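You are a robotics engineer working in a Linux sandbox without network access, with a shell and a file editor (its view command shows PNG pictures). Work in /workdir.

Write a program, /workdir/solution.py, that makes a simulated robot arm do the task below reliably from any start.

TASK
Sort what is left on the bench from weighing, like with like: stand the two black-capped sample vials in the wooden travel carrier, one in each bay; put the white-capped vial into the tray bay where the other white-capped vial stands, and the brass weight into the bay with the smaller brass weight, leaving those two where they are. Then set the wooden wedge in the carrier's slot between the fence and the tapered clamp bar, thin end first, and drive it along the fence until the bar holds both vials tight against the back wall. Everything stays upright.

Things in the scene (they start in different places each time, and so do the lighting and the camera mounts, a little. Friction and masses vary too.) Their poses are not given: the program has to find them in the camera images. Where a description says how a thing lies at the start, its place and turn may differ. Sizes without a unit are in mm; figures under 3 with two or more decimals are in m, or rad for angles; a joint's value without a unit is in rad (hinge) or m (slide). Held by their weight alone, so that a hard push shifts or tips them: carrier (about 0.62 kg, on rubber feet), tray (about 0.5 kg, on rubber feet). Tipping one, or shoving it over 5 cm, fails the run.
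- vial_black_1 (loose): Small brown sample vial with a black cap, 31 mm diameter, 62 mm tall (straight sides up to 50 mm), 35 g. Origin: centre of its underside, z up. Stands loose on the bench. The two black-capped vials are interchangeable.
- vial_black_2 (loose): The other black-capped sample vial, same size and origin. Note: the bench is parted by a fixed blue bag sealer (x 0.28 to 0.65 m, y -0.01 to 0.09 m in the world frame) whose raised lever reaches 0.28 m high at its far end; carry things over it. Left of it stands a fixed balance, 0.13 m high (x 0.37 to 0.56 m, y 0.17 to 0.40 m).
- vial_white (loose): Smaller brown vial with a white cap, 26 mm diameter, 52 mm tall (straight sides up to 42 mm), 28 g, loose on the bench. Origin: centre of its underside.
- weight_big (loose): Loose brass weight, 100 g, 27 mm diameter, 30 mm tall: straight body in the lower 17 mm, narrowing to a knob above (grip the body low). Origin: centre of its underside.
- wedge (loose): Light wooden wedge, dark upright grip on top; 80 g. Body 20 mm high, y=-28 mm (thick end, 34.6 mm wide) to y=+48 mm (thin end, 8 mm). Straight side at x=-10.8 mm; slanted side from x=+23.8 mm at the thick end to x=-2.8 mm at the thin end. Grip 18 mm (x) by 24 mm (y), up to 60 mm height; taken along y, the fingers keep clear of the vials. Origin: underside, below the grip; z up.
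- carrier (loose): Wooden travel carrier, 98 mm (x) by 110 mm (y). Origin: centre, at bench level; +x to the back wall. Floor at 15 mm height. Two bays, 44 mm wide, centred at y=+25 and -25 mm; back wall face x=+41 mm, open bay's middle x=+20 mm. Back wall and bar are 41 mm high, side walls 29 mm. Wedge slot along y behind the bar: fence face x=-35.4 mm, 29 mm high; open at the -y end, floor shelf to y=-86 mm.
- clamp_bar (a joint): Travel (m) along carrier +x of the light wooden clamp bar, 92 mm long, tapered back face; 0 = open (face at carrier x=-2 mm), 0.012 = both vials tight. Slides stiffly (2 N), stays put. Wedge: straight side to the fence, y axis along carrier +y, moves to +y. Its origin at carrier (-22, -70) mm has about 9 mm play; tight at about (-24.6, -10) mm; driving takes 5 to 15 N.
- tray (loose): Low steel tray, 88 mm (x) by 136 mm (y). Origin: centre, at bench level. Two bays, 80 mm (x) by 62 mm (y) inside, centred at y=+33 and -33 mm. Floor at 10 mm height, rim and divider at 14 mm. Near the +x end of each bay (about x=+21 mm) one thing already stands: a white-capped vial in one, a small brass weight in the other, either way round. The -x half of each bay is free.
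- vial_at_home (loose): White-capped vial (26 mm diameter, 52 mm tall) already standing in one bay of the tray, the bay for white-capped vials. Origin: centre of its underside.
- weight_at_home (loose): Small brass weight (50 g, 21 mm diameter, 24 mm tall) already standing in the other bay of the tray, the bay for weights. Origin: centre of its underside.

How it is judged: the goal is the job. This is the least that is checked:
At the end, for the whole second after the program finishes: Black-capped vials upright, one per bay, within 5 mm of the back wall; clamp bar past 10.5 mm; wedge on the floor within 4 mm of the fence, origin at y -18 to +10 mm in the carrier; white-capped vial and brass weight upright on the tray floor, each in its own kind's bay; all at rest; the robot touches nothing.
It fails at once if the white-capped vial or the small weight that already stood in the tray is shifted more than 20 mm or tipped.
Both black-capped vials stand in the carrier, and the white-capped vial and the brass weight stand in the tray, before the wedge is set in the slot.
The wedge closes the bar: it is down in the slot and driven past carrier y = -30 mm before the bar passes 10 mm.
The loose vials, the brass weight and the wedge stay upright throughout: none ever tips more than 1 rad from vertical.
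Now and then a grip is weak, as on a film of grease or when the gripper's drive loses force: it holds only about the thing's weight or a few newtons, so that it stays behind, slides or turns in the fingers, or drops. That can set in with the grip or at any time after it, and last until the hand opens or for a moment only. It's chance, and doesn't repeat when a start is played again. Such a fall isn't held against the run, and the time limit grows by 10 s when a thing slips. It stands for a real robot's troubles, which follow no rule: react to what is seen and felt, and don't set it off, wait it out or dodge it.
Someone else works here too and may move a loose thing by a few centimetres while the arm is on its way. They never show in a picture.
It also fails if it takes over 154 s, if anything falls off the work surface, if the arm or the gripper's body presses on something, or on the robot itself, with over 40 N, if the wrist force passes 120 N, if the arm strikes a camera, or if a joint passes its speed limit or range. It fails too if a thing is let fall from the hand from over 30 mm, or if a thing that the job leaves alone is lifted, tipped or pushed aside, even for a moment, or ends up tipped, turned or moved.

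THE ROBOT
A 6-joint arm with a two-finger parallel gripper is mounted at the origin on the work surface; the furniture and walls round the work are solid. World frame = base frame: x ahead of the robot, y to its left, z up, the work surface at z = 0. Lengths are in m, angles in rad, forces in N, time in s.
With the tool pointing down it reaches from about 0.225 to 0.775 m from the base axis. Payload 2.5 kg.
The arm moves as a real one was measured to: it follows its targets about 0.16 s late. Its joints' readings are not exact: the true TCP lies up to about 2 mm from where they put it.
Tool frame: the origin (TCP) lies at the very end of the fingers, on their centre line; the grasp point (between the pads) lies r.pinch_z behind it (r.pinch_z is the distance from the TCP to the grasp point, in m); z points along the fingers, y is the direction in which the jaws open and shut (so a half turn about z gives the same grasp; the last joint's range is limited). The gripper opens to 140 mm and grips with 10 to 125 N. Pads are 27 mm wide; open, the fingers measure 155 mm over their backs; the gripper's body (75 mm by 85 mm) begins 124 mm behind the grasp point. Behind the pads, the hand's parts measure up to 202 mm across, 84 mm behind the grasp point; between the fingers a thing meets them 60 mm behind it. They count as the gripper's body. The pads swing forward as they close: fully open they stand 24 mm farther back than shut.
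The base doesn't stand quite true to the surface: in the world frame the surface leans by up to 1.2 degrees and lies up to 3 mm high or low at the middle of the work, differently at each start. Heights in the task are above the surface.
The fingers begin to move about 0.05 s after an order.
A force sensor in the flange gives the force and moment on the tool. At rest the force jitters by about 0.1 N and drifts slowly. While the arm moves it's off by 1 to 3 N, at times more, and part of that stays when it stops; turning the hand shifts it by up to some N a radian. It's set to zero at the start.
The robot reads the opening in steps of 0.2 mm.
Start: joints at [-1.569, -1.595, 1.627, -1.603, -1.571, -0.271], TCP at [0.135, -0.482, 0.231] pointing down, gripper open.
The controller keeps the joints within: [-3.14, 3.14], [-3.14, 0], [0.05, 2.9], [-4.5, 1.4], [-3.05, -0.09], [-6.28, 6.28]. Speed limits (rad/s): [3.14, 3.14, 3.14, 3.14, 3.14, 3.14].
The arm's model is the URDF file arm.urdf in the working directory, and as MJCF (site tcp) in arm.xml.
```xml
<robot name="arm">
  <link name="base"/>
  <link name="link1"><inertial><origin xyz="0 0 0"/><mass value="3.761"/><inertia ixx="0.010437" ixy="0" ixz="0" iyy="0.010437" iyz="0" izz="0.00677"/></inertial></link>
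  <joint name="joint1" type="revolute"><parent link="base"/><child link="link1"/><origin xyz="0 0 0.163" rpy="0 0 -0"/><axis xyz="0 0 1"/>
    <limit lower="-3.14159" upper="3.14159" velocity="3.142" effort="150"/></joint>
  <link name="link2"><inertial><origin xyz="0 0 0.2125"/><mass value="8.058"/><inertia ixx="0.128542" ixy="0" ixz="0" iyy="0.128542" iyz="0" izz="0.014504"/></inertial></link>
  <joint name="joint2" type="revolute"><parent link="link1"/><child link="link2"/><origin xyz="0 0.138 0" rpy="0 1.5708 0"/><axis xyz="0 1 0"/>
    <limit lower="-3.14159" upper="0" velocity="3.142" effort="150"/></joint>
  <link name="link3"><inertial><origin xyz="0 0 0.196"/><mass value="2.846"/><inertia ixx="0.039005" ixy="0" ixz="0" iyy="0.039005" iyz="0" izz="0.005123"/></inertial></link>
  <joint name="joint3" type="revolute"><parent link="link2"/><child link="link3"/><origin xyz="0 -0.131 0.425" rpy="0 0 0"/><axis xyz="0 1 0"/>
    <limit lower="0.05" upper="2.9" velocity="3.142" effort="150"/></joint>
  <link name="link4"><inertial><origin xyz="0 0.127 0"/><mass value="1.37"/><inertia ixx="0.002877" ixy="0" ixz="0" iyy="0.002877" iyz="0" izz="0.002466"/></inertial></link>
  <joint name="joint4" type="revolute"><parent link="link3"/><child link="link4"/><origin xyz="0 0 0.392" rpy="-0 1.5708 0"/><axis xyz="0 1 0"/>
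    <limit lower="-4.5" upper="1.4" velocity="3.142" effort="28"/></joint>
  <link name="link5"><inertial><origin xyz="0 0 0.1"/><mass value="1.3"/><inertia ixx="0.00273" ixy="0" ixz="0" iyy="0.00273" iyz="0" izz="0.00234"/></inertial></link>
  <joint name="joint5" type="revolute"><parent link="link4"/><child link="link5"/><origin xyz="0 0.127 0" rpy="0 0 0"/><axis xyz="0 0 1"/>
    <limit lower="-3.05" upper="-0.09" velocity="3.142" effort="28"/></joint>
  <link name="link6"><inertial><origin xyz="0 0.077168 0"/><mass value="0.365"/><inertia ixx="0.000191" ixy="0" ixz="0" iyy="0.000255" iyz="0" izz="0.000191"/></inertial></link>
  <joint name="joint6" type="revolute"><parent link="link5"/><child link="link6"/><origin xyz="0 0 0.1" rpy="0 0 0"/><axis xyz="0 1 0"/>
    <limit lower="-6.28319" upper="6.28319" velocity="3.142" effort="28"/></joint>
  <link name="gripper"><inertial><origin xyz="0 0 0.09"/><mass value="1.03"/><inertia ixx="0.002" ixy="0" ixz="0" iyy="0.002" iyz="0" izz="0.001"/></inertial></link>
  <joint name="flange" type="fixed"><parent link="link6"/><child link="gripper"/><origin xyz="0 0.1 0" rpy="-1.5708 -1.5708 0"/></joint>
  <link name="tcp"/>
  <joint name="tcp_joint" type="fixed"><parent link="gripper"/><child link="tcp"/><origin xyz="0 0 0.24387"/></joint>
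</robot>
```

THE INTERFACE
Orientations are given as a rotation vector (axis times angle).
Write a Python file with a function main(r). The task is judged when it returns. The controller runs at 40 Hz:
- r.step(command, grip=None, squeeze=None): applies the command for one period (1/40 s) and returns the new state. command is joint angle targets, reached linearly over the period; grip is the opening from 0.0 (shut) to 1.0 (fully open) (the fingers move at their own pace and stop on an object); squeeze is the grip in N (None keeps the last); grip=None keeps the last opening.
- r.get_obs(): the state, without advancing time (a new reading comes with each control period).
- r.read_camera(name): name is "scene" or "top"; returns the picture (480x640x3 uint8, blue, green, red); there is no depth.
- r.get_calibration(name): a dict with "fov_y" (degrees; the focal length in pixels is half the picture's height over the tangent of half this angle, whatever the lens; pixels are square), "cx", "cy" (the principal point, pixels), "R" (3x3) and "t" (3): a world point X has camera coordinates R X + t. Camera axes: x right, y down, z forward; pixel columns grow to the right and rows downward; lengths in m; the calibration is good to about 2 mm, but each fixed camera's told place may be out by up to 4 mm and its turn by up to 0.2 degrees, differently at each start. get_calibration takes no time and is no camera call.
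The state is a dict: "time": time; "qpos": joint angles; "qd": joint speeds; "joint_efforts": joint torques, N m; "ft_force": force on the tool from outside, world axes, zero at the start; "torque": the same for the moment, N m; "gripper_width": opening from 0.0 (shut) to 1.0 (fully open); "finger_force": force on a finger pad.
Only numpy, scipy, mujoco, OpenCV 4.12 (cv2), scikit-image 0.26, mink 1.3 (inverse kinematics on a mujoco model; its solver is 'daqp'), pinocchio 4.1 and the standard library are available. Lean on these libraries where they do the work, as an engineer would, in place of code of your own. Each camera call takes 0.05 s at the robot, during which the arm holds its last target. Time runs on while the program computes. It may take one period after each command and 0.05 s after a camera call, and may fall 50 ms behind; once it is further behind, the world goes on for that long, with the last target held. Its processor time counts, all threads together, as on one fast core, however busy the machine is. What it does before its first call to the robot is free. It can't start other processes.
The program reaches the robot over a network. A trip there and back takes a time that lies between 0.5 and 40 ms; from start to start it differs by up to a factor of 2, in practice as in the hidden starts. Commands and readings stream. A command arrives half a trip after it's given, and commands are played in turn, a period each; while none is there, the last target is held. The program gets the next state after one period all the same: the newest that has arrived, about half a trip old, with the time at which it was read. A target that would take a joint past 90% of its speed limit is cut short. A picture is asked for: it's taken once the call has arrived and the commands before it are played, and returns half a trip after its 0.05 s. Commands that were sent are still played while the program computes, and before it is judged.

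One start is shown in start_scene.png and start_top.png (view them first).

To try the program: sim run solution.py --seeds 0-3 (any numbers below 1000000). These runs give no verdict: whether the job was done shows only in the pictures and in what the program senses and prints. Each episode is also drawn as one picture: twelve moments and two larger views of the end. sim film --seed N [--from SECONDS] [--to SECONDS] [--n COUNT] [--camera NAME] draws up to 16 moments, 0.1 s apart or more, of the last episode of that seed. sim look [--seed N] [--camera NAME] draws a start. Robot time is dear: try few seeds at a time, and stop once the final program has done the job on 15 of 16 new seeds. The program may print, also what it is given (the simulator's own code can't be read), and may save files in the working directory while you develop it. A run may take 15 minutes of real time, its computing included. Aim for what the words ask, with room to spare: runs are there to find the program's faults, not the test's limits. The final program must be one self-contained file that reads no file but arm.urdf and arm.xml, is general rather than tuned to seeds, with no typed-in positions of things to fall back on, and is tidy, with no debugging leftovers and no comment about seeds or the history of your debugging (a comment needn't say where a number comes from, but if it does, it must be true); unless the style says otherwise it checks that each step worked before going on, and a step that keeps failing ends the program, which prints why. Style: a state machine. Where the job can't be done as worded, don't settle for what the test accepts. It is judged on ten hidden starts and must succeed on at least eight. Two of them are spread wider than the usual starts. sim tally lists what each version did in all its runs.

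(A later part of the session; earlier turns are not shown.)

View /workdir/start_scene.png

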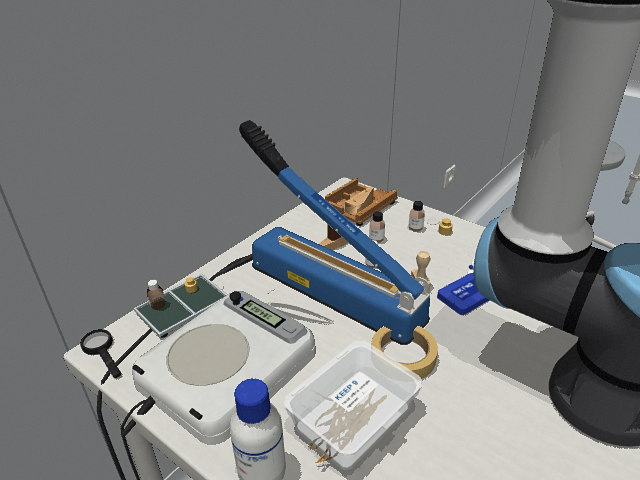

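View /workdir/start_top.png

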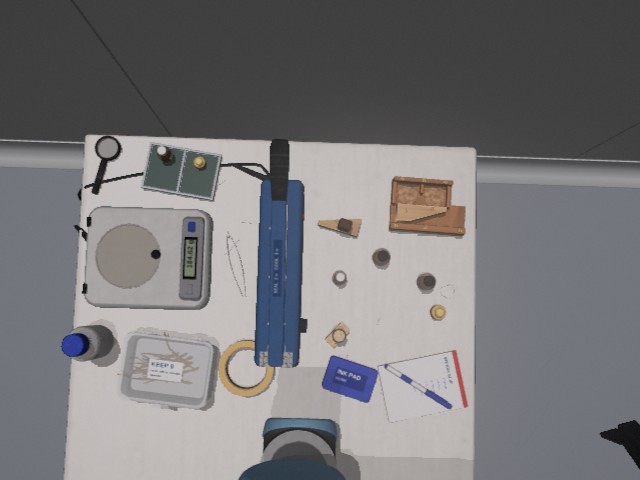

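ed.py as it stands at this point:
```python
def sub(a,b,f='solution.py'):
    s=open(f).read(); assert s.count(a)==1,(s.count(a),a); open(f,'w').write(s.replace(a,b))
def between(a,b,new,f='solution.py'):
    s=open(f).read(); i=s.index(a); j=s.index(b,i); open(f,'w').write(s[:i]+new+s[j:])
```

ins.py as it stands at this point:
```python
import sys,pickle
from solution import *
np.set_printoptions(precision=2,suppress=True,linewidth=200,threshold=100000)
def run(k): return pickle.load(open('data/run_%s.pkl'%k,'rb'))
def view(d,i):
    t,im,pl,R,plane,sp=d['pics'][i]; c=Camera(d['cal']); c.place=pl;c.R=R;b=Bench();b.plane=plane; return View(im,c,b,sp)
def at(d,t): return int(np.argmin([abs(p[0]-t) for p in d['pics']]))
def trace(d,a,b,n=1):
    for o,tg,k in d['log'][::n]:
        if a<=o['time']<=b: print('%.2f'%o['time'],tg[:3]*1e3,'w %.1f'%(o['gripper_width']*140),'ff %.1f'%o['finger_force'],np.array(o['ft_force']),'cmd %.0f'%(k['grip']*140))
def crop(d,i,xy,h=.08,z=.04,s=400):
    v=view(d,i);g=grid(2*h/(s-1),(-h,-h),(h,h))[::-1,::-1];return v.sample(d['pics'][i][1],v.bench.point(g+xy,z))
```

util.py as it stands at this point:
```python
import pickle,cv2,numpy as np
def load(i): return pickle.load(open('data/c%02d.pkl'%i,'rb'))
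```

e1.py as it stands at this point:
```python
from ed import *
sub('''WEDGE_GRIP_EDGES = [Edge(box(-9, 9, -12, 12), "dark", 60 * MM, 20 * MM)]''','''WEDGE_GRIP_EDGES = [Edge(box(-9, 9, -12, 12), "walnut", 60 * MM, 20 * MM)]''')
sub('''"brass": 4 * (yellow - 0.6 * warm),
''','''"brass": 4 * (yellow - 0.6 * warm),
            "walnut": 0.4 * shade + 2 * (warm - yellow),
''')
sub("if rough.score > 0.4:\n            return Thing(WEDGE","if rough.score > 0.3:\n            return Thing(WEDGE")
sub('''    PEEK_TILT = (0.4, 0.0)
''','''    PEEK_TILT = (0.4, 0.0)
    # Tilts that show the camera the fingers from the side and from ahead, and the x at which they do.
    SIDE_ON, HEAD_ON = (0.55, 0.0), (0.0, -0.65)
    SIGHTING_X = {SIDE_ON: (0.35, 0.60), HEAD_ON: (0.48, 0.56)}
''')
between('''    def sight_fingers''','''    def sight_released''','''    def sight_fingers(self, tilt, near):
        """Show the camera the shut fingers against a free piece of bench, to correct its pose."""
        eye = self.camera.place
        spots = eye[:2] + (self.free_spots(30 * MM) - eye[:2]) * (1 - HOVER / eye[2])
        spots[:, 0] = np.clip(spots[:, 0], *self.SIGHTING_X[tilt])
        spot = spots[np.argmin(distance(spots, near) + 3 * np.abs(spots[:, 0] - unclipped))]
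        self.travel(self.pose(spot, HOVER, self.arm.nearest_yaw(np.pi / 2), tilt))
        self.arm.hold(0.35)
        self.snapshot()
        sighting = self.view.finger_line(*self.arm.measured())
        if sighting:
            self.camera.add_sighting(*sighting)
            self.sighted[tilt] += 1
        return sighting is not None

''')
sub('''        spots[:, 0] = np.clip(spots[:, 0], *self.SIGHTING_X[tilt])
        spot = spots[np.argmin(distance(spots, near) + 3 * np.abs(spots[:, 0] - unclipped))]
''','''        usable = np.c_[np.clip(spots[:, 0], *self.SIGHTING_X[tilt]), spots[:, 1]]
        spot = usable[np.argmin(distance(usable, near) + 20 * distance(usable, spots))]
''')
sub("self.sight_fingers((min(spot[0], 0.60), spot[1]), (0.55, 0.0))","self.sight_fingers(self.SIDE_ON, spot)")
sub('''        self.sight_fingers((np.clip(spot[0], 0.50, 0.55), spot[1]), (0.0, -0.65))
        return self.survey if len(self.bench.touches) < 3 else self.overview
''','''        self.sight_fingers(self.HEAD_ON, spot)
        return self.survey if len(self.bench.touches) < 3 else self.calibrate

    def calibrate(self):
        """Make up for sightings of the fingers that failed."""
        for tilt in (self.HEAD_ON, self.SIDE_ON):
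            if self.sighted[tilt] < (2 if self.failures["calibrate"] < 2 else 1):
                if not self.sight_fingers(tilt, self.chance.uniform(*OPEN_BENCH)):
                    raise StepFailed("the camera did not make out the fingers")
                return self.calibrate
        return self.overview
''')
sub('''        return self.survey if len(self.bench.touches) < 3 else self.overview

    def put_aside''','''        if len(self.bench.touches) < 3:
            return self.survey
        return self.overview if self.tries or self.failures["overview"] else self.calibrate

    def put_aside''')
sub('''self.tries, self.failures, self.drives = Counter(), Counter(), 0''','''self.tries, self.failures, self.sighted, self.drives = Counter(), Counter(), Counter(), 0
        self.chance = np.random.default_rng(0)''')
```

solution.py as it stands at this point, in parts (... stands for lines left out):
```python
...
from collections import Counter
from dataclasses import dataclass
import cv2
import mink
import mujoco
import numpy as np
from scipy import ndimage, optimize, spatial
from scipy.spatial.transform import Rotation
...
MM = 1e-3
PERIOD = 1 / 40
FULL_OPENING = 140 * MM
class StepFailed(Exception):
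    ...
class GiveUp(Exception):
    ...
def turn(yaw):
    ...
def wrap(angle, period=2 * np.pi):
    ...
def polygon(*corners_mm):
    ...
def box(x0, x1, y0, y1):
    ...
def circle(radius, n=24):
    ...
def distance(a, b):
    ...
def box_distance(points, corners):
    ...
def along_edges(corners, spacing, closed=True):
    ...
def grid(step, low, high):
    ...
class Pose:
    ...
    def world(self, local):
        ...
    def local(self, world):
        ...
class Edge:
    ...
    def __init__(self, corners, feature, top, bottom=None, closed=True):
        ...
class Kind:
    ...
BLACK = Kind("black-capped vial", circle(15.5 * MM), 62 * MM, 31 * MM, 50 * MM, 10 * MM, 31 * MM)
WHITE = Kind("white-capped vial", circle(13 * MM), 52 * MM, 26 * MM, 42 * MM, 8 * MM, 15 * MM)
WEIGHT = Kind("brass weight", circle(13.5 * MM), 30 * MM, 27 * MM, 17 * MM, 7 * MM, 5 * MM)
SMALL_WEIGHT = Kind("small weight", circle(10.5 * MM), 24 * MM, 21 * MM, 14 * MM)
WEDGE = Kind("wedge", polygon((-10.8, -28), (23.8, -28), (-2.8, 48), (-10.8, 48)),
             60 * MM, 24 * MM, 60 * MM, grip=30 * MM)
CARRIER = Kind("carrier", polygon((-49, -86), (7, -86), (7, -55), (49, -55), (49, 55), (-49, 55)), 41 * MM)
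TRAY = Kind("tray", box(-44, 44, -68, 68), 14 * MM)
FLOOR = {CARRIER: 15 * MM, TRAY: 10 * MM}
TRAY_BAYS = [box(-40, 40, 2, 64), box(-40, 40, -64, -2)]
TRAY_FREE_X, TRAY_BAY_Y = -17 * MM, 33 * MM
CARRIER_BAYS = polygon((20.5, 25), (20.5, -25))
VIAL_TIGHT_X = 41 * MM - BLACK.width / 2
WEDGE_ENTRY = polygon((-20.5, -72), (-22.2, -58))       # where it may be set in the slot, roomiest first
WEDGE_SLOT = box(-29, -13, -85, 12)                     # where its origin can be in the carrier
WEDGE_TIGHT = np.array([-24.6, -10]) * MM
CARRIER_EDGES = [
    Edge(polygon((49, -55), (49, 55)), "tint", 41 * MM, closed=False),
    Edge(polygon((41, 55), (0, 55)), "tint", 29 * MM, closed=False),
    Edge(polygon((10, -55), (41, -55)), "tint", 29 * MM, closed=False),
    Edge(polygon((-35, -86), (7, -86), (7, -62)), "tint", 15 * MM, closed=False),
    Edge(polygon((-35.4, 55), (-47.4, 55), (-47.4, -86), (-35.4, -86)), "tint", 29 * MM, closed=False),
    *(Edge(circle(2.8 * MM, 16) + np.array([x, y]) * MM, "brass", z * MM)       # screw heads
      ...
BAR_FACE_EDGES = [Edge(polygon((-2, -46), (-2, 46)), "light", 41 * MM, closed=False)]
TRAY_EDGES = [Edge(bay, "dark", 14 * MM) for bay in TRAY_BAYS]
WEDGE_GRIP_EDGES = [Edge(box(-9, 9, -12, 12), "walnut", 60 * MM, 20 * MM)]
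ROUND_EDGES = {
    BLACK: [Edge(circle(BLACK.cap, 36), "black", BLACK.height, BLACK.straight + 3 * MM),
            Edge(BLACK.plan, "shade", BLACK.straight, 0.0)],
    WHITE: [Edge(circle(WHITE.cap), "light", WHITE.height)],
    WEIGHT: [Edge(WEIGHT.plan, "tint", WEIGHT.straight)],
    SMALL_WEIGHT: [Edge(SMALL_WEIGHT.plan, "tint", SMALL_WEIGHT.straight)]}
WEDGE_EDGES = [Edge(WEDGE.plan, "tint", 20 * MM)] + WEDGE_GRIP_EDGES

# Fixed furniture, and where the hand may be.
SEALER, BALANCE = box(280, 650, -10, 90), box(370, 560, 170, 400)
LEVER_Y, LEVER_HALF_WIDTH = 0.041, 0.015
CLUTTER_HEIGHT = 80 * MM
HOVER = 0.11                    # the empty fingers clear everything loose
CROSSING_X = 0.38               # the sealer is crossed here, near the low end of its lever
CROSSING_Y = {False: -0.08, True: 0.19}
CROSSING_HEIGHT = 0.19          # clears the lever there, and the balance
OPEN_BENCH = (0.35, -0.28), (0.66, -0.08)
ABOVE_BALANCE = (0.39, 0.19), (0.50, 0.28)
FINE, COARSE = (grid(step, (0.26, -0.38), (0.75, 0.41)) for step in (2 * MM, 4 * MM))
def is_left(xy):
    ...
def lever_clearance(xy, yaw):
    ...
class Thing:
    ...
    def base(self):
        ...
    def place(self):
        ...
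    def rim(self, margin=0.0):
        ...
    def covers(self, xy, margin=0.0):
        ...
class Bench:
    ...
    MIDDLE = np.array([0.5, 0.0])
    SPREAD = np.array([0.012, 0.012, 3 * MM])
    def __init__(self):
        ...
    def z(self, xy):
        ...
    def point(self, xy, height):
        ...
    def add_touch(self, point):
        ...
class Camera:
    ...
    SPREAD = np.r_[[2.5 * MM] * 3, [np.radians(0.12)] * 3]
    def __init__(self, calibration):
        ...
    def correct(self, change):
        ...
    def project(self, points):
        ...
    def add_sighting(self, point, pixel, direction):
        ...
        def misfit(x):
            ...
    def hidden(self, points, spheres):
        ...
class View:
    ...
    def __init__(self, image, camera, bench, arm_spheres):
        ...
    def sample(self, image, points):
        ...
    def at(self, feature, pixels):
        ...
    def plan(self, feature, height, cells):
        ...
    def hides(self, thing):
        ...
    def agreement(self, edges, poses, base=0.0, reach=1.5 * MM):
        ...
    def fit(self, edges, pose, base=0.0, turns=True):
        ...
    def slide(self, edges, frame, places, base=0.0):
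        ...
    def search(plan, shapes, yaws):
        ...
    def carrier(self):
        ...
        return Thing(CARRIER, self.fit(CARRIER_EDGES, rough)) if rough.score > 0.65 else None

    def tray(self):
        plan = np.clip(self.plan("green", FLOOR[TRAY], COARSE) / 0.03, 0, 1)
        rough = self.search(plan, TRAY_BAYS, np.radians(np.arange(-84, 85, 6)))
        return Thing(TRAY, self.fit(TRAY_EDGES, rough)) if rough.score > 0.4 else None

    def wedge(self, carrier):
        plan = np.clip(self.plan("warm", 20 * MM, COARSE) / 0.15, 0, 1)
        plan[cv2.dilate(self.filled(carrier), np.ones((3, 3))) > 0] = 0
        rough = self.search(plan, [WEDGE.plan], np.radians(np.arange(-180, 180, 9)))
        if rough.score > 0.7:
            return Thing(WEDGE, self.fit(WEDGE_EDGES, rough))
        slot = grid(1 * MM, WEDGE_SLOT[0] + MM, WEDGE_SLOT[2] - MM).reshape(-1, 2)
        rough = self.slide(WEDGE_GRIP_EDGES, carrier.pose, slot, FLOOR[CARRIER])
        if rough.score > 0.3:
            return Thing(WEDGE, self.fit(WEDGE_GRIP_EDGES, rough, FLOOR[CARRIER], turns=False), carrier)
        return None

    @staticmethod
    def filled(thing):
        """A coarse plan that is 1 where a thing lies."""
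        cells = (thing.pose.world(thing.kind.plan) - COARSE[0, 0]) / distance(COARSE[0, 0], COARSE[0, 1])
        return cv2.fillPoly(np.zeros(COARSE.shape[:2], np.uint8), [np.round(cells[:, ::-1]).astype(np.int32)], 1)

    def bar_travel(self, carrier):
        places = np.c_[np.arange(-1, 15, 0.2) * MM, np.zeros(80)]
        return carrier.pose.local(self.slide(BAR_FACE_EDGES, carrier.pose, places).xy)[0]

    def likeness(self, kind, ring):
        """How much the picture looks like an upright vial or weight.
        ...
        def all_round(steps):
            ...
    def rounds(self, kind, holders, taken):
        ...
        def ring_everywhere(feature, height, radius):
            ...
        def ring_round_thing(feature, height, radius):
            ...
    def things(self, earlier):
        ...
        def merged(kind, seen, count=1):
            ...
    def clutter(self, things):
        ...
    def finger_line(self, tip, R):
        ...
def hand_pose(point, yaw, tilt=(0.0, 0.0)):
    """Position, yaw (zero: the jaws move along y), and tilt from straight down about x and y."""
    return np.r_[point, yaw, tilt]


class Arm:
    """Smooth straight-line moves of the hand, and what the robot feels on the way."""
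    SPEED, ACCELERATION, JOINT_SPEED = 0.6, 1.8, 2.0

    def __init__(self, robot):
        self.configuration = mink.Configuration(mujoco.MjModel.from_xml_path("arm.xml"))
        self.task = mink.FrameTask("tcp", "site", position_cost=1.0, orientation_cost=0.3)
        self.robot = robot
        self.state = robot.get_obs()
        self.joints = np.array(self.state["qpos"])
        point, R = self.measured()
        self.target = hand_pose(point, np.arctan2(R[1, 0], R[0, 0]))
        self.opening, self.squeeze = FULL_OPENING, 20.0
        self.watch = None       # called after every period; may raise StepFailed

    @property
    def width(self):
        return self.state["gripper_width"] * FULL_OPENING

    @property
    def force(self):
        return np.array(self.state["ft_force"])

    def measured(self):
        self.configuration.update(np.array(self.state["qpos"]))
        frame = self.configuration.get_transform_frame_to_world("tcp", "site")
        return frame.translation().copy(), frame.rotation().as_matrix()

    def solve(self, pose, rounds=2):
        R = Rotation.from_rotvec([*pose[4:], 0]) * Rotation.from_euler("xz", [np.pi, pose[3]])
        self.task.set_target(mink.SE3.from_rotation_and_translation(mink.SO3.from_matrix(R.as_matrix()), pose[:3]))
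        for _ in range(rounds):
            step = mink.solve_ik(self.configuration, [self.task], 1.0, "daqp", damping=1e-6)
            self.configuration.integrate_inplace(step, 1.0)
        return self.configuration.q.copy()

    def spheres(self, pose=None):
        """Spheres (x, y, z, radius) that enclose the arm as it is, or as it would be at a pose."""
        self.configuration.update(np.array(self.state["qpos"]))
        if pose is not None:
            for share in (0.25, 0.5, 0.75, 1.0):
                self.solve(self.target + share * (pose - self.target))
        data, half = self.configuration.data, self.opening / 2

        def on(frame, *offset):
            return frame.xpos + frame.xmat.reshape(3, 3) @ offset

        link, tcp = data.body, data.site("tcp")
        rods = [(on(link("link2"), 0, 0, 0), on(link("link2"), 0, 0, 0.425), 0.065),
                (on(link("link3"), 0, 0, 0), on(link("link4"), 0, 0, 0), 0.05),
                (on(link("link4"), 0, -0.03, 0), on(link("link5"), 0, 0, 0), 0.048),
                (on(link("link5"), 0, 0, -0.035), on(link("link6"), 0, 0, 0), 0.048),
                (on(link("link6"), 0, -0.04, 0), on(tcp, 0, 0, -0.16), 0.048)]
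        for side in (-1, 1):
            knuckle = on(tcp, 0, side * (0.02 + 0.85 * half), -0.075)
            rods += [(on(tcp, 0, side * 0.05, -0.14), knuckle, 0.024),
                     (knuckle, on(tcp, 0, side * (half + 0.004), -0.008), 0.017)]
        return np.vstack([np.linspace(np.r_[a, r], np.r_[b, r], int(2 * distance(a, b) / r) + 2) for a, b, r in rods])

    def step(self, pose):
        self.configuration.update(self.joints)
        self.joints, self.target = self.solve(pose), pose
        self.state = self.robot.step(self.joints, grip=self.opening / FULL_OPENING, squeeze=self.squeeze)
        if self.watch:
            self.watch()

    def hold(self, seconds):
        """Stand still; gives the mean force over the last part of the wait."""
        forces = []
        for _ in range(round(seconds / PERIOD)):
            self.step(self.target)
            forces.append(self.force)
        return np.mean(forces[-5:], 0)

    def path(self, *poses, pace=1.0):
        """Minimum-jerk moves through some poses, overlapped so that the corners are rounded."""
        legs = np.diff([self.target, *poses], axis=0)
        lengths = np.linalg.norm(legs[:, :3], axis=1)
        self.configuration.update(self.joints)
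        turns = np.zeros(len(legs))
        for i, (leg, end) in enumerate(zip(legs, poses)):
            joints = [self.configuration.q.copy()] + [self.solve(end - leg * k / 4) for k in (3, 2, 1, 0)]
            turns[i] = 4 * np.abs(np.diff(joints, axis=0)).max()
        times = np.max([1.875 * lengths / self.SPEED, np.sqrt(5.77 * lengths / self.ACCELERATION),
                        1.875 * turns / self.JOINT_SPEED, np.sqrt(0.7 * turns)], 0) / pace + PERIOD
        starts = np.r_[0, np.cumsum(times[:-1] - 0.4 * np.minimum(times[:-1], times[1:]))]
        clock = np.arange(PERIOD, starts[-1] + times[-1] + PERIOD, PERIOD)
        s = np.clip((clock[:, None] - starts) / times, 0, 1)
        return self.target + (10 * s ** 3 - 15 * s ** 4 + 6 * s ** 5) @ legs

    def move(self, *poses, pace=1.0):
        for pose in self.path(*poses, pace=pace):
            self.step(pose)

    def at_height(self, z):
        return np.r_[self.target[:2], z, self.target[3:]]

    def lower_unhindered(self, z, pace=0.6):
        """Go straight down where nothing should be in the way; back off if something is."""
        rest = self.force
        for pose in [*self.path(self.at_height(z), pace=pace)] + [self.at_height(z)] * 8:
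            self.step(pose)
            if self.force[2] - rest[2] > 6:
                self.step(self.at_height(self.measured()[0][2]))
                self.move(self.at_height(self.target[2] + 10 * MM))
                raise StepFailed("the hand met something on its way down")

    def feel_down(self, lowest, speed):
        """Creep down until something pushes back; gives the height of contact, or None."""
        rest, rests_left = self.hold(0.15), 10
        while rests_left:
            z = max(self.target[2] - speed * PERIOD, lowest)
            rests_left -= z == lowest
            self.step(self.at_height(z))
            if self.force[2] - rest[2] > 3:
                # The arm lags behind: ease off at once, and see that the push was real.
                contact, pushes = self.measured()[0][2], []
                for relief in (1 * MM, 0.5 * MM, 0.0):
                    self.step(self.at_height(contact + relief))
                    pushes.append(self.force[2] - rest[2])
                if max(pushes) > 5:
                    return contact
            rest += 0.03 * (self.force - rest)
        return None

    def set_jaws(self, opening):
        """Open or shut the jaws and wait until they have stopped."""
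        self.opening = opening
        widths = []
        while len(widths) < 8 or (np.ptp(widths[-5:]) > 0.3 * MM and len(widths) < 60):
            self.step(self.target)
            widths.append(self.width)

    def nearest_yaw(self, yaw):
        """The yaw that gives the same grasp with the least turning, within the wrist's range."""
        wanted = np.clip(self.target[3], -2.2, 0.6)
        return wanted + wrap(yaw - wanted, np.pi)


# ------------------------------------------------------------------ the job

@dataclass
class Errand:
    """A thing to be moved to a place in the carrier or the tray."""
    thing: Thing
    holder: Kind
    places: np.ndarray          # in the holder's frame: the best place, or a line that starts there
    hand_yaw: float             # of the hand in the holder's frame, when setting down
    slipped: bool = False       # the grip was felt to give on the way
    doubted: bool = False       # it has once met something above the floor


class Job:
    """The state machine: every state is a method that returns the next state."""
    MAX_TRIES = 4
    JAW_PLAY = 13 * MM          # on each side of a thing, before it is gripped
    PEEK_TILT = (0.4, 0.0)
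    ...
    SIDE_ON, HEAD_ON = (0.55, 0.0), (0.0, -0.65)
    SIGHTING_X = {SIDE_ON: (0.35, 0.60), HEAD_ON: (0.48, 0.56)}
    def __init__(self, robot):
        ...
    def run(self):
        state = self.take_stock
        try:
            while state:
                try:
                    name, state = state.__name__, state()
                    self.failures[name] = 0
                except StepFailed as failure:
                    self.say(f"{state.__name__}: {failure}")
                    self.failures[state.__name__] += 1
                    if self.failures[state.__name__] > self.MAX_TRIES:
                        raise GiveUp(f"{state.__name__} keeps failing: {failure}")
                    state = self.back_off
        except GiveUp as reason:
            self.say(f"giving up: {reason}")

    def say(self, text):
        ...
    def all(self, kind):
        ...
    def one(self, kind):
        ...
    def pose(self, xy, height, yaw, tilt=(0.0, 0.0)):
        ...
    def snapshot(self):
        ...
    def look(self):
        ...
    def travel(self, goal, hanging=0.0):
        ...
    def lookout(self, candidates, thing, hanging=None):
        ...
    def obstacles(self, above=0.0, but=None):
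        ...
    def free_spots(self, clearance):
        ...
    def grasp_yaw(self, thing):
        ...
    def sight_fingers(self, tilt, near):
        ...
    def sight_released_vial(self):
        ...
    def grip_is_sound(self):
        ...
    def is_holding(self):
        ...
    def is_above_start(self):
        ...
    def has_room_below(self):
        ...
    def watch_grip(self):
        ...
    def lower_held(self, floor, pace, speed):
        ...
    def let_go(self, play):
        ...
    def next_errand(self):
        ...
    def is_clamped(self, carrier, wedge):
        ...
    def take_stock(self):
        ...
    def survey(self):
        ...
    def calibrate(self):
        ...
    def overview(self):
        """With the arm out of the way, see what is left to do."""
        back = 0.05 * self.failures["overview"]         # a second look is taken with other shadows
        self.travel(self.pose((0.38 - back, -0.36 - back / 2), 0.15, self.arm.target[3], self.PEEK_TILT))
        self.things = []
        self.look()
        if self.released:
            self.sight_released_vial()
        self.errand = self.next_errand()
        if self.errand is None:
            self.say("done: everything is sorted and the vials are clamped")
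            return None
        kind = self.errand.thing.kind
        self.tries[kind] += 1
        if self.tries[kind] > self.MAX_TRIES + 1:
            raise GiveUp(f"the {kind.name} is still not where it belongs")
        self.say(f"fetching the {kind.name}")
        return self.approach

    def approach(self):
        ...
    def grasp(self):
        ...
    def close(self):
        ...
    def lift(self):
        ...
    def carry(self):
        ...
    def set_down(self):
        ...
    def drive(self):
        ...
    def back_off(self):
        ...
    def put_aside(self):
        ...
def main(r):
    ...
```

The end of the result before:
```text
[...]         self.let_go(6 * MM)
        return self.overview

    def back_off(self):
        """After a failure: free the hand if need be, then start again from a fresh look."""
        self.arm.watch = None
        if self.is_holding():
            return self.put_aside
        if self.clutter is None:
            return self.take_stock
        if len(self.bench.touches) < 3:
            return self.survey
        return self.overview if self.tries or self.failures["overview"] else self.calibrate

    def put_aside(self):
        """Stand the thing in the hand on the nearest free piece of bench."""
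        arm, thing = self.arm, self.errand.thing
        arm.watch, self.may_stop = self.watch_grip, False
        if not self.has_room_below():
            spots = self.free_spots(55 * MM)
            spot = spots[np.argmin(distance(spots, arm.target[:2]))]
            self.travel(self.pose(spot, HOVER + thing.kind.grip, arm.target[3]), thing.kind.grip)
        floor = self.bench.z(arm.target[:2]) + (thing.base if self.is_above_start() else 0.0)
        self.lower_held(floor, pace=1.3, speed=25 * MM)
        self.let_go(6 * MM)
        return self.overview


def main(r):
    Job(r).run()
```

```bash
cd /workdir; cat > e1.py <<'E'
from ed import *
sub('''box(-9, 9, -12, 12), "walnut",''','''box(-9, 9, -12, 12), "shade",''')
sub('''            "walnut": 0.4 * shade + 2 * (warm - yellow),\n''','')
sub('''CLUTTER_HEIGHT = 80 * MM\n''','')
between('''    def wedge(self, carrier):''','''    def bar_travel''','''    def wedge(self, carrier):
        """In the slot it is found by its dark grip, on the bench by its shape."""
        slot = grid(1 * MM, WEDGE_SLOT[0] + MM, WEDGE_SLOT[2] - MM).reshape(-1, 2)
        rough = self.slide(WEDGE_GRIP_EDGES, carrier.pose, slot, FLOOR[CARRIER])
        in_slot = Thing(WEDGE, self.fit(WEDGE_GRIP_EDGES, rough, FLOOR[CARRIER], turns=False), carrier)
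        if in_slot.pose.score > 0.45:
            return in_slot
        plan = np.clip(self.plan("warm", 20 * MM, COARSE) / 0.15, 0, 1)
        near = distance(COARSE, carrier.pose.xy) < 0.11
        plan[near] *= ~carrier.covers(COARSE[near], 6 * MM)
        rough = self.search(plan, [WEDGE.plan], np.radians(np.arange(-180, 180, 9)))
        return Thing(WEDGE, self.fit(WEDGE_EDGES, rough)) if rough.score > 0.62 else None

''')
sub('''        in_slot = Thing(WEDGE, self.fit(WEDGE_GRIP_EDGES, rough, FLOOR[CARRIER], turns=False), carrier)
        if in_slot.pose.score > 0.45:
            return in_slot
''','''        if rough.score > 0.45:
            return Thing(WEDGE, self.fit(WEDGE_GRIP_EDGES, rough, FLOOR[CARRIER], turns=False), carrier)
''')
sub("    MAX_TRIES = 4\n","    MAX_FAILURES = 4            # of one state, in a row\n    MAX_FETCHES = 6             # of one kind of thing\n")
sub("> self.MAX_TRIES:","> self.MAX_FAILURES:")
sub("> self.MAX_TRIES + 1:","> self.MAX_FETCHES:")
E
python3 e1.py; cat > t8.py <<'E'
from ins import *
import glob
from util import load
slot = grid(1 * MM, WEDGE_SLOT[0] + MM, WEDGE_SLOT[2] - MM).reshape(-1, 2)
A=[];B=[];F=[]
def loose(v,c):
    plan = np.clip(v.plan("warm", 20 * MM, COARSE) / 0.15, 0, 1);near = distance(COARSE, c.pose.xy) < 0.11
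    plan[near] *= ~c.covers(COARSE[near], 6 * MM); return v.search(plan, [WEDGE.plan], np.radians(np.arange(-180, 180, 9))).score
for f in glob.glob('data/run_*'):
  if '82761' in f: continue
  d=pickle.load(open(f,'rb'));i=len(d['pics'])-1;v=view(d,i);c=v.carrier();A.append(v.slide(WEDGE_GRIP_EDGES,c.pose,slot,.015).score);F.append(loose(v,c))
  for i in range(len(d['pics'])-6):
    v=view(d,i);c=v.carrier()
    if c and not v.hides(c): B.append(v.slide(WEDGE_GRIP_EDGES,c.pose,slot,.015).score)
S=[];W=[];L=[]
for i in range(72):
  d=load(i); v=View(d['top'][0],Camera(d['top_cal']),Bench(),np.array([[5.,5,0,.01]]));c=v.carrier();S.append(v.slide(WEDGE_GRIP_EDGES,c.pose,slot,.015).score)
  w=v.wedge(c).pose;a=v.fit(WEDGE_EDGES[:1],w);W.append(np.r_[w.local(a.xy)*1e3,np.degrees(a.yaw-w.yaw)]);L.append(w.score)
print('in',np.sort(A)[:5],'empty',np.sort(B)[-5:],np.sort(S)[-5:],'loose',np.sort(L)[:4],'false loose',np.sort(F)[-4:],np.mean(W,0),np.abs(W).max(0))
E
python3 t8.py
```

```text
in [0.61 0.64 0.7  0.71 0.73] empty [0.37 0.37 0.37 0.37 0.37] [0.38 0.38 0.39 0.39 0.44] loose [0.75 0.77 0.79 0.79] false loose [0.61 0.62 0.62 0.63] [-0.13  0.19 -0.07] [0.63 0.75 0.48]
```

```bash
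cd /workdir; sed -i 's/if rough.score > 0.45:/if rough.score > 0.52:/; s/if rough.score > 0.62 else None/if rough.score > 0.68 else None/' solution.py
cat > inj.py <<'E'

_Job=Job
class Job(_Job):
    done=set()
    def once(s,k):
        if k in s.done: return False
        s.done.add(k); s.say('INJECT '+k); return True
    def set_down(s):
        k=s.errand.thing.kind
        if k is BLACK and s.once('carrier believed 9 mm off'):
            p=s.one(CARRIER).pose; p.xy=p.world((0,.009))
        if k is WEIGHT and s.once('abort carry'): raise StepFailed('injected')
        return super().set_down()
    def drive(s):
        if s.once('let go in slot'):
            s.let_go(.006); raise StepFailed('injected')
        return super().drive()
E
cat solution.py inj.py dbg_tail.py > dev_inj.py; sim run dev_inj.py --seeds 16,15
```

```text
seed 16: ran (120.84 s, 7.34 s of it while the program computed)
  peaks (forces smoothed over 0.04 s; joint_speed as a share of its limit): {'wrist_N': 19.99, 'joint_speed': 0.59}; upsets: ['vial_black_1 was moved 20 mm at 1.8 s']
  printed:
      23.2 s  fetching the black-capped vial
      29.2 s  INJECT carrier believed 9 mm off
      33.0 s  the black-capped vial met something above the floor; looking again
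      41.3 s  fetching the black-capped vial
      55.2 s  fetching the white-capped vial
      67.3 s  fetching the brass weight
      72.8 s  INJECT abort carry
      72.8 s  set_down: injected
      76.1 s  fetching the brass weight
      86.4 s  fetching the wedge
      90.1 s  lift: the wedge is slipping
      92.3 s  fetching the wedge
     103.2 s  INJECT let go in slot
     103.5 s  drive: injected
     106.2 s  bar at 1.4 mm, vials 6.5 mm off the back wall, wedge at [-18.8 -65.5] mm
     106.2 s  fetching the wedge
     116.1 s  wedge driven with 5 N
     119.1 s  bar at 11.8 mm, vials 0.0 mm off the back wall, wedge at [-24.   -9.3] mm
     119.1 s  done: everything is sorted and the vials are clamped
    sight 0.6 -1.3 -0.1 0.0 -0.2 -0.0 0.0 0.8 0.1 0.3 -0.2 -0.1 plane [-0.0035 -0.0082  0.0017]
    key 11942
    weak [[90.14, 90.72, 0.04, 3.45]] q3max 2.32
seed 15: ran (101.92 s, 7.73 s of it while the program computed)
  peaks (forces smoothed over 0.04 s; joint_speed as a share of its limit): {'wrist_N': 82.17, 'joint_speed': 0.56}
  printed:
      25.4 s  fetching the black-capped vial
      30.7 s  INJECT carrier believed 9 mm off
      33.3 s  the black-capped vial met something above the floor; looking again
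      39.8 s  fetching the black-capped vial
      51.0 s  fetching the white-capped vial
      65.5 s  fetching the brass weight
      71.4 s  INJECT abort carry
      71.4 s  set_down: injected
      72.8 s  put_aside: the hand met something on its way down
      73.4 s  put_aside: the hand met something on its way down
      73.9 s  put_aside: the hand met something on its way down
      74.5 s  put_aside: the hand met something on its way down
      76.9 s  fetching the brass weight
      80.5 s  grasp: the hand met something on its way down
      81.9 s  fetching the brass weight
      85.6 s  grasp: the hand met something on its way down
      87.0 s  fetching the brass weight
      90.5 s  grasp: the hand met something on its way down
      92.0 s  fetching the brass weight
      95.6 s  grasp: the hand met something on its way down
      97.0 s  fetching the brass weight
     100.5 s  grasp: the hand met something on its way down
     100.5 s  giving up: grasp keeps failing: the hand met something on its way down
    sight -0.5 1.7 -0.1 0.2 0.4 -0.1 -0.3 0.4 -0.1 0.3 0.5 0.3 plane [ 0.0027  0.0155 -0.0033]
    key 77828
    weak [] q3max 2.45
seed 15 drawn, picture: /workdir/pics/film_97_15.png
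seed 16 drawn, picture: /workdir/pics/film_97_16.png
2 run
```

```bash
cd /workdir; sim film --seed 15 --from 70.5 --to 81 --n 12; python3 -c "
from ins import *
d=run(77828);trace(d,71.2,76,3)
ims=[]
for t in (65,71,76.5):
  i=at(d,t);ims.append(cv2.resize(d['pics'][i][1][120:400,260:540],(560,560)))
  if t!=71:print([(x.kind.name[:5],x.pose.xy*1e3) for x in view(d,i).things([])])
cv2.imwrite('z.png',np.hstack(ims))"; ls -t pics | head -1
```

View /workdir/z.png

```text
picture: /workdir/pics/part_0_15.png
71.23 [380.01 -80.   190.13] w 24.8 ff 24.5 [-0.02 -2.96  0.89] cmd 0
71.31 [380.   -80.   190.14] w 24.8 ff 24.5 [-0.13 -2.19  0.54] cmd 0
71.45 [380.   -80.   190.14] w 24.8 ff 24.5 [ 0.55 -3.78 -0.69] cmd 0
71.53 [380.   -81.27 188.09] w 24.8 ff 24.5 [ 0.99 -3.84 -0.75] cmd 0
71.60 [380.   -86.72 179.28] w 24.8 ff 24.5 [ 0.31 -3.48 -0.23] cmd 0
71.67 [380.   -96.51 163.46] w 24.8 ff 24.5 [-0.07 -2.53  0.92] cmd 0
71.75 [ 380.   -108.49  144.11] w 24.8 ff 24.5 [ 0.9  -2.96  0.01] cmd 0
71.83 [ 380.   -119.56  126.23] w 24.8 ff 24.5 [ 1.19 -3.09 -0.17] cmd 0
71.90 [ 380.   -127.01  114.2 ] w 24.8 ff 24.5 [ 1.26 -3.66 -0.39] cmd 0
71.97 [ 380.   -129.83  109.64] w 24.8 ff 24.5 [ 1.02 -3.6  -1.42] cmd 0
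72.05 [ 380.   -130.    109.21] w 24.8 ff 24.5 [ 0.64 -3.72 -1.99] cmd 0
72.12 [ 380.  -130.   102.1] w 24.8 ff 24.5 [ 0.74 -4.39 -1.34] cmd 0
72.20 [ 380.   -130.     80.96] w 24.8 ff 24.5 [ 0.39 -3.55  1.42] cmd 0
72.28 [ 380.   -130.     51.82] w 24.8 ff 24.5 [ 0.21 -4.09  2.75] cmd 0
72.35 [ 380.   -130.     26.64] w 24.8 ff 24.5 [-0.57 -4.93  0.74] cmd 0
72.42 [ 380.   -130.     14.57] w 24.8 ff 24.5 [ 0.74 -4.38 -2.06] cmd 0
72.50 [ 380.   -130.     13.36] w 24.8 ff 24.5 [ 0.79 -3.53 -2.22] cmd 0
72.58 [ 380.   -130.     13.36] w 24.8 ff 24.5 [ 0.21 -3.94 -1.73] cmd 0
72.65 [ 380.   -130.     19.14] w 24.8 ff 28.5 [-2.88  1.25 36.53] cmd 0
72.72 [ 380.  -130.    23.8] w 24.8 ff 26.1 [ 2.12 -4.95  9.12] cmd 0
72.80 [ 380.   -130.     28.76] w 24.8 ff 25.1 [ 0.79 -3.56 -1.15] cmd 0
72.88 [ 380.   -130.     28.73] w 24.8 ff 25.1 [ 0.46 -3.42 -0.02] cmd 0
72.95 [ 380.   -130.     20.96] w 24.8 ff 25.1 [ 0.22 -3.3   0.05] cmd 0
73.03 [ 380.   -130.     13.55] w 24.8 ff 25.1 [ 0.52 -4.02  0.03] cmd 0
73.10 [ 380.   -130.     13.36] w 24.8 ff 25.1 [ 0.05 -4.25 -0.61] cmd 0
73.17 [ 380.   -130.     17.37] w 24.8 ff 29.0 [-3.78  1.36 37.18] cmd 0
73.25 [ 380. -130.   20.] w 24.8 ff 28.3 [-1.6  -1.74 25.8 ] cmd 0
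73.33 [ 380.   -130.     26.17] w 24.8 ff 25.7 [ 1.46 -3.79  0.92] cmd 0
73.40 [ 380.   -130.     27.37] w 24.8 ff 25.5 [ 0.86 -3.1  -0.42] cmd 0
73.47 [ 380.   -130.     22.95] w 24.8 ff 25.5 [ 0.48 -3.42 -0.55] cmd 0
73.55 [ 380.  -130.    14.2] w 24.8 ff 25.5 [ 0.94 -4.04  0.59] cmd 0
73.62 [ 380.   -130.     13.36] w 24.8 ff 25.5 [ 0.43 -3.73 -1.09] cmd 0
73.70 [ 380.   -130.     17.61] w 24.8 ff 28.3 [-3.02  0.47 25.41] cmd 0
73.78 [ 380.   -130.     20.24] w 24.8 ff 27.5 [-0.68 -1.81 18.84] cmd 0
73.85 [ 380.   -130.     26.41] w 24.8 ff 25.5 [ 0.26 -4.08 -1.64] cmd 0
73.92 [ 380.   -130.     27.61] w 24.8 ff 25.5 [ 1.01 -3.42 -0.17] cmd 0
74.00 [ 380.   -130.     23.18] w 24.8 ff 25.5 [ 0.14 -4.11  0.1 ] cmd 0
74.08 [ 380.   -130.     14.28] w 24.8 ff 25.5 [ 0.5  -4.62  0.81] cmd 0
74.15 [ 380.   -130.     13.36] w 24.8 ff 25.5 [ 0.65 -4.25 -0.11] cmd 0
74.22 [ 380.   -130.     13.36] w 24.8 ff 27.4 [-1.98 -0.94 16.61] cmd 0
74.30 [ 380.   -130.     17.71] w 24.8 ff 28.1 [-2.04 -0.12 23.57] cmd 0
74.38 [ 380.   -130.     23.77] w 24.8 ff 26.0 [ 1.07 -3.92  4.59] cmd 0
74.45 [ 380.   -130.     26.73] w 24.8 ff 25.5 [ 0.45 -3.97 -2.  ] cmd 0
74.53 [ 380.   -130.     25.03] w 24.8 ff 25.5 [ 0.99 -3.48 -0.04] cmd 0
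74.60 [ 380.   -130.     15.94] w 24.8 ff 25.5 [ 0.73 -3.62  0.36] cmd 0
74.67 [ 380.   -130.     13.36] w 24.8 ff 25.5 [ 1.09 -4.06  0.29] cmd 0
74.75 [ 380.   -130.     13.36] w 24.8 ff 25.6 [ 1.16 -2.77  0.81] cmd 0
74.83 [ 380.   -130.     13.36] w 24.8 ff 25.5 [ 0.53 -4.07 -0.3 ] cmd 0
74.90 [ 380.   -130.     13.36] w 24.8 ff 29.4 [-0.5  -2.87  6.27] cmd 0
74.97 [ 380.   -130.     13.36] w 24.8 ff 30.8 [-0.33 -2.94  7.99] cmd 0
75.05 [ 380.   -130.     12.74] w 24.8 ff 31.3 [-0.59 -2.93  9.46] cmd 0
75.12 [ 380.   -130.     10.86] w 24.8 ff 34.0 [-1.14 -2.14 13.25] cmd 0
75.20 [ 380.  -130.    13.7] w 24.8 ff 38.2 [-1.76 -1.05 19.98] cmd 0
75.28 [ 380.  -130.    13.7] w 27.0 ff 1.6 [ 0.66 -3.02  1.83] cmd 39
75.35 [ 380.  -130.    13.7] w 38.7 ff 0.0 [ 0.42 -3.52  0.72] cmd 39
75.42 [ 380.  -130.    13.7] w 38.9 ff 0.0 [ 0.67 -3.81  0.53] cmd 39
75.50 [ 380.   -130.     14.25] w 38.9 ff 0.0 [ 0.63 -3.59  0.54] cmd 39
75.58 [ 380.   -130.     20.57] w 38.9 ff 0.0 [ 0.49 -3.61 -0.02] cmd 39
75.65 [ 380.   -130.     35.66] w 38.9 ff 0.0 [-0.02 -3.76 -0.73] cmd 39
75.72 [ 380.  -130.    56.9] w 38.9 ff 0.0 [-0.43 -4.05 -2.02] cmd 39
75.80 [ 380.   -130.     78.73] w 38.9 ff 0.0 [ 0.27 -4.7  -1.65] cmd 39
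75.88 [ 380.   -131.82   95.59] w 38.9 ff 0.0 [-0.18 -4.46 -0.35] cmd 39
75.95 [ 380.   -140.31  104.88] w 38.9 ff 0.0 [-0.09 -2.47  1.64] cmd 39
[('carri', array([ 536. , -174.2])), ('tray', array([633.3, 219.2])), ('wedge', array([ 407.2, -180.5])), ('small', array([654.11, 187.02])), ('brass', array([ 453.3, -111.2])), ('white', array([617.56, 252.31])), ('white', array([653.61, 252.51])), ('black', array([ 560.06, -152.67])), ('black', array([ 551.35, -202.31]))]
[('carri', array([ 536.2, -174. ])), ('tray', array([633.7, 219.5])), ('wedge', array([ 411.7, -187.5])), ('small', array([654.51, 187.32])), ('brass', array([ 384.2, -132.3])), ('white', array([618.06, 252.81])), ('white', array([654.09, 253.01])), ('black', array([ 560.06, -152.67])), ('black', array([ 551.35, -202.11]))]
part_0_15.png
```

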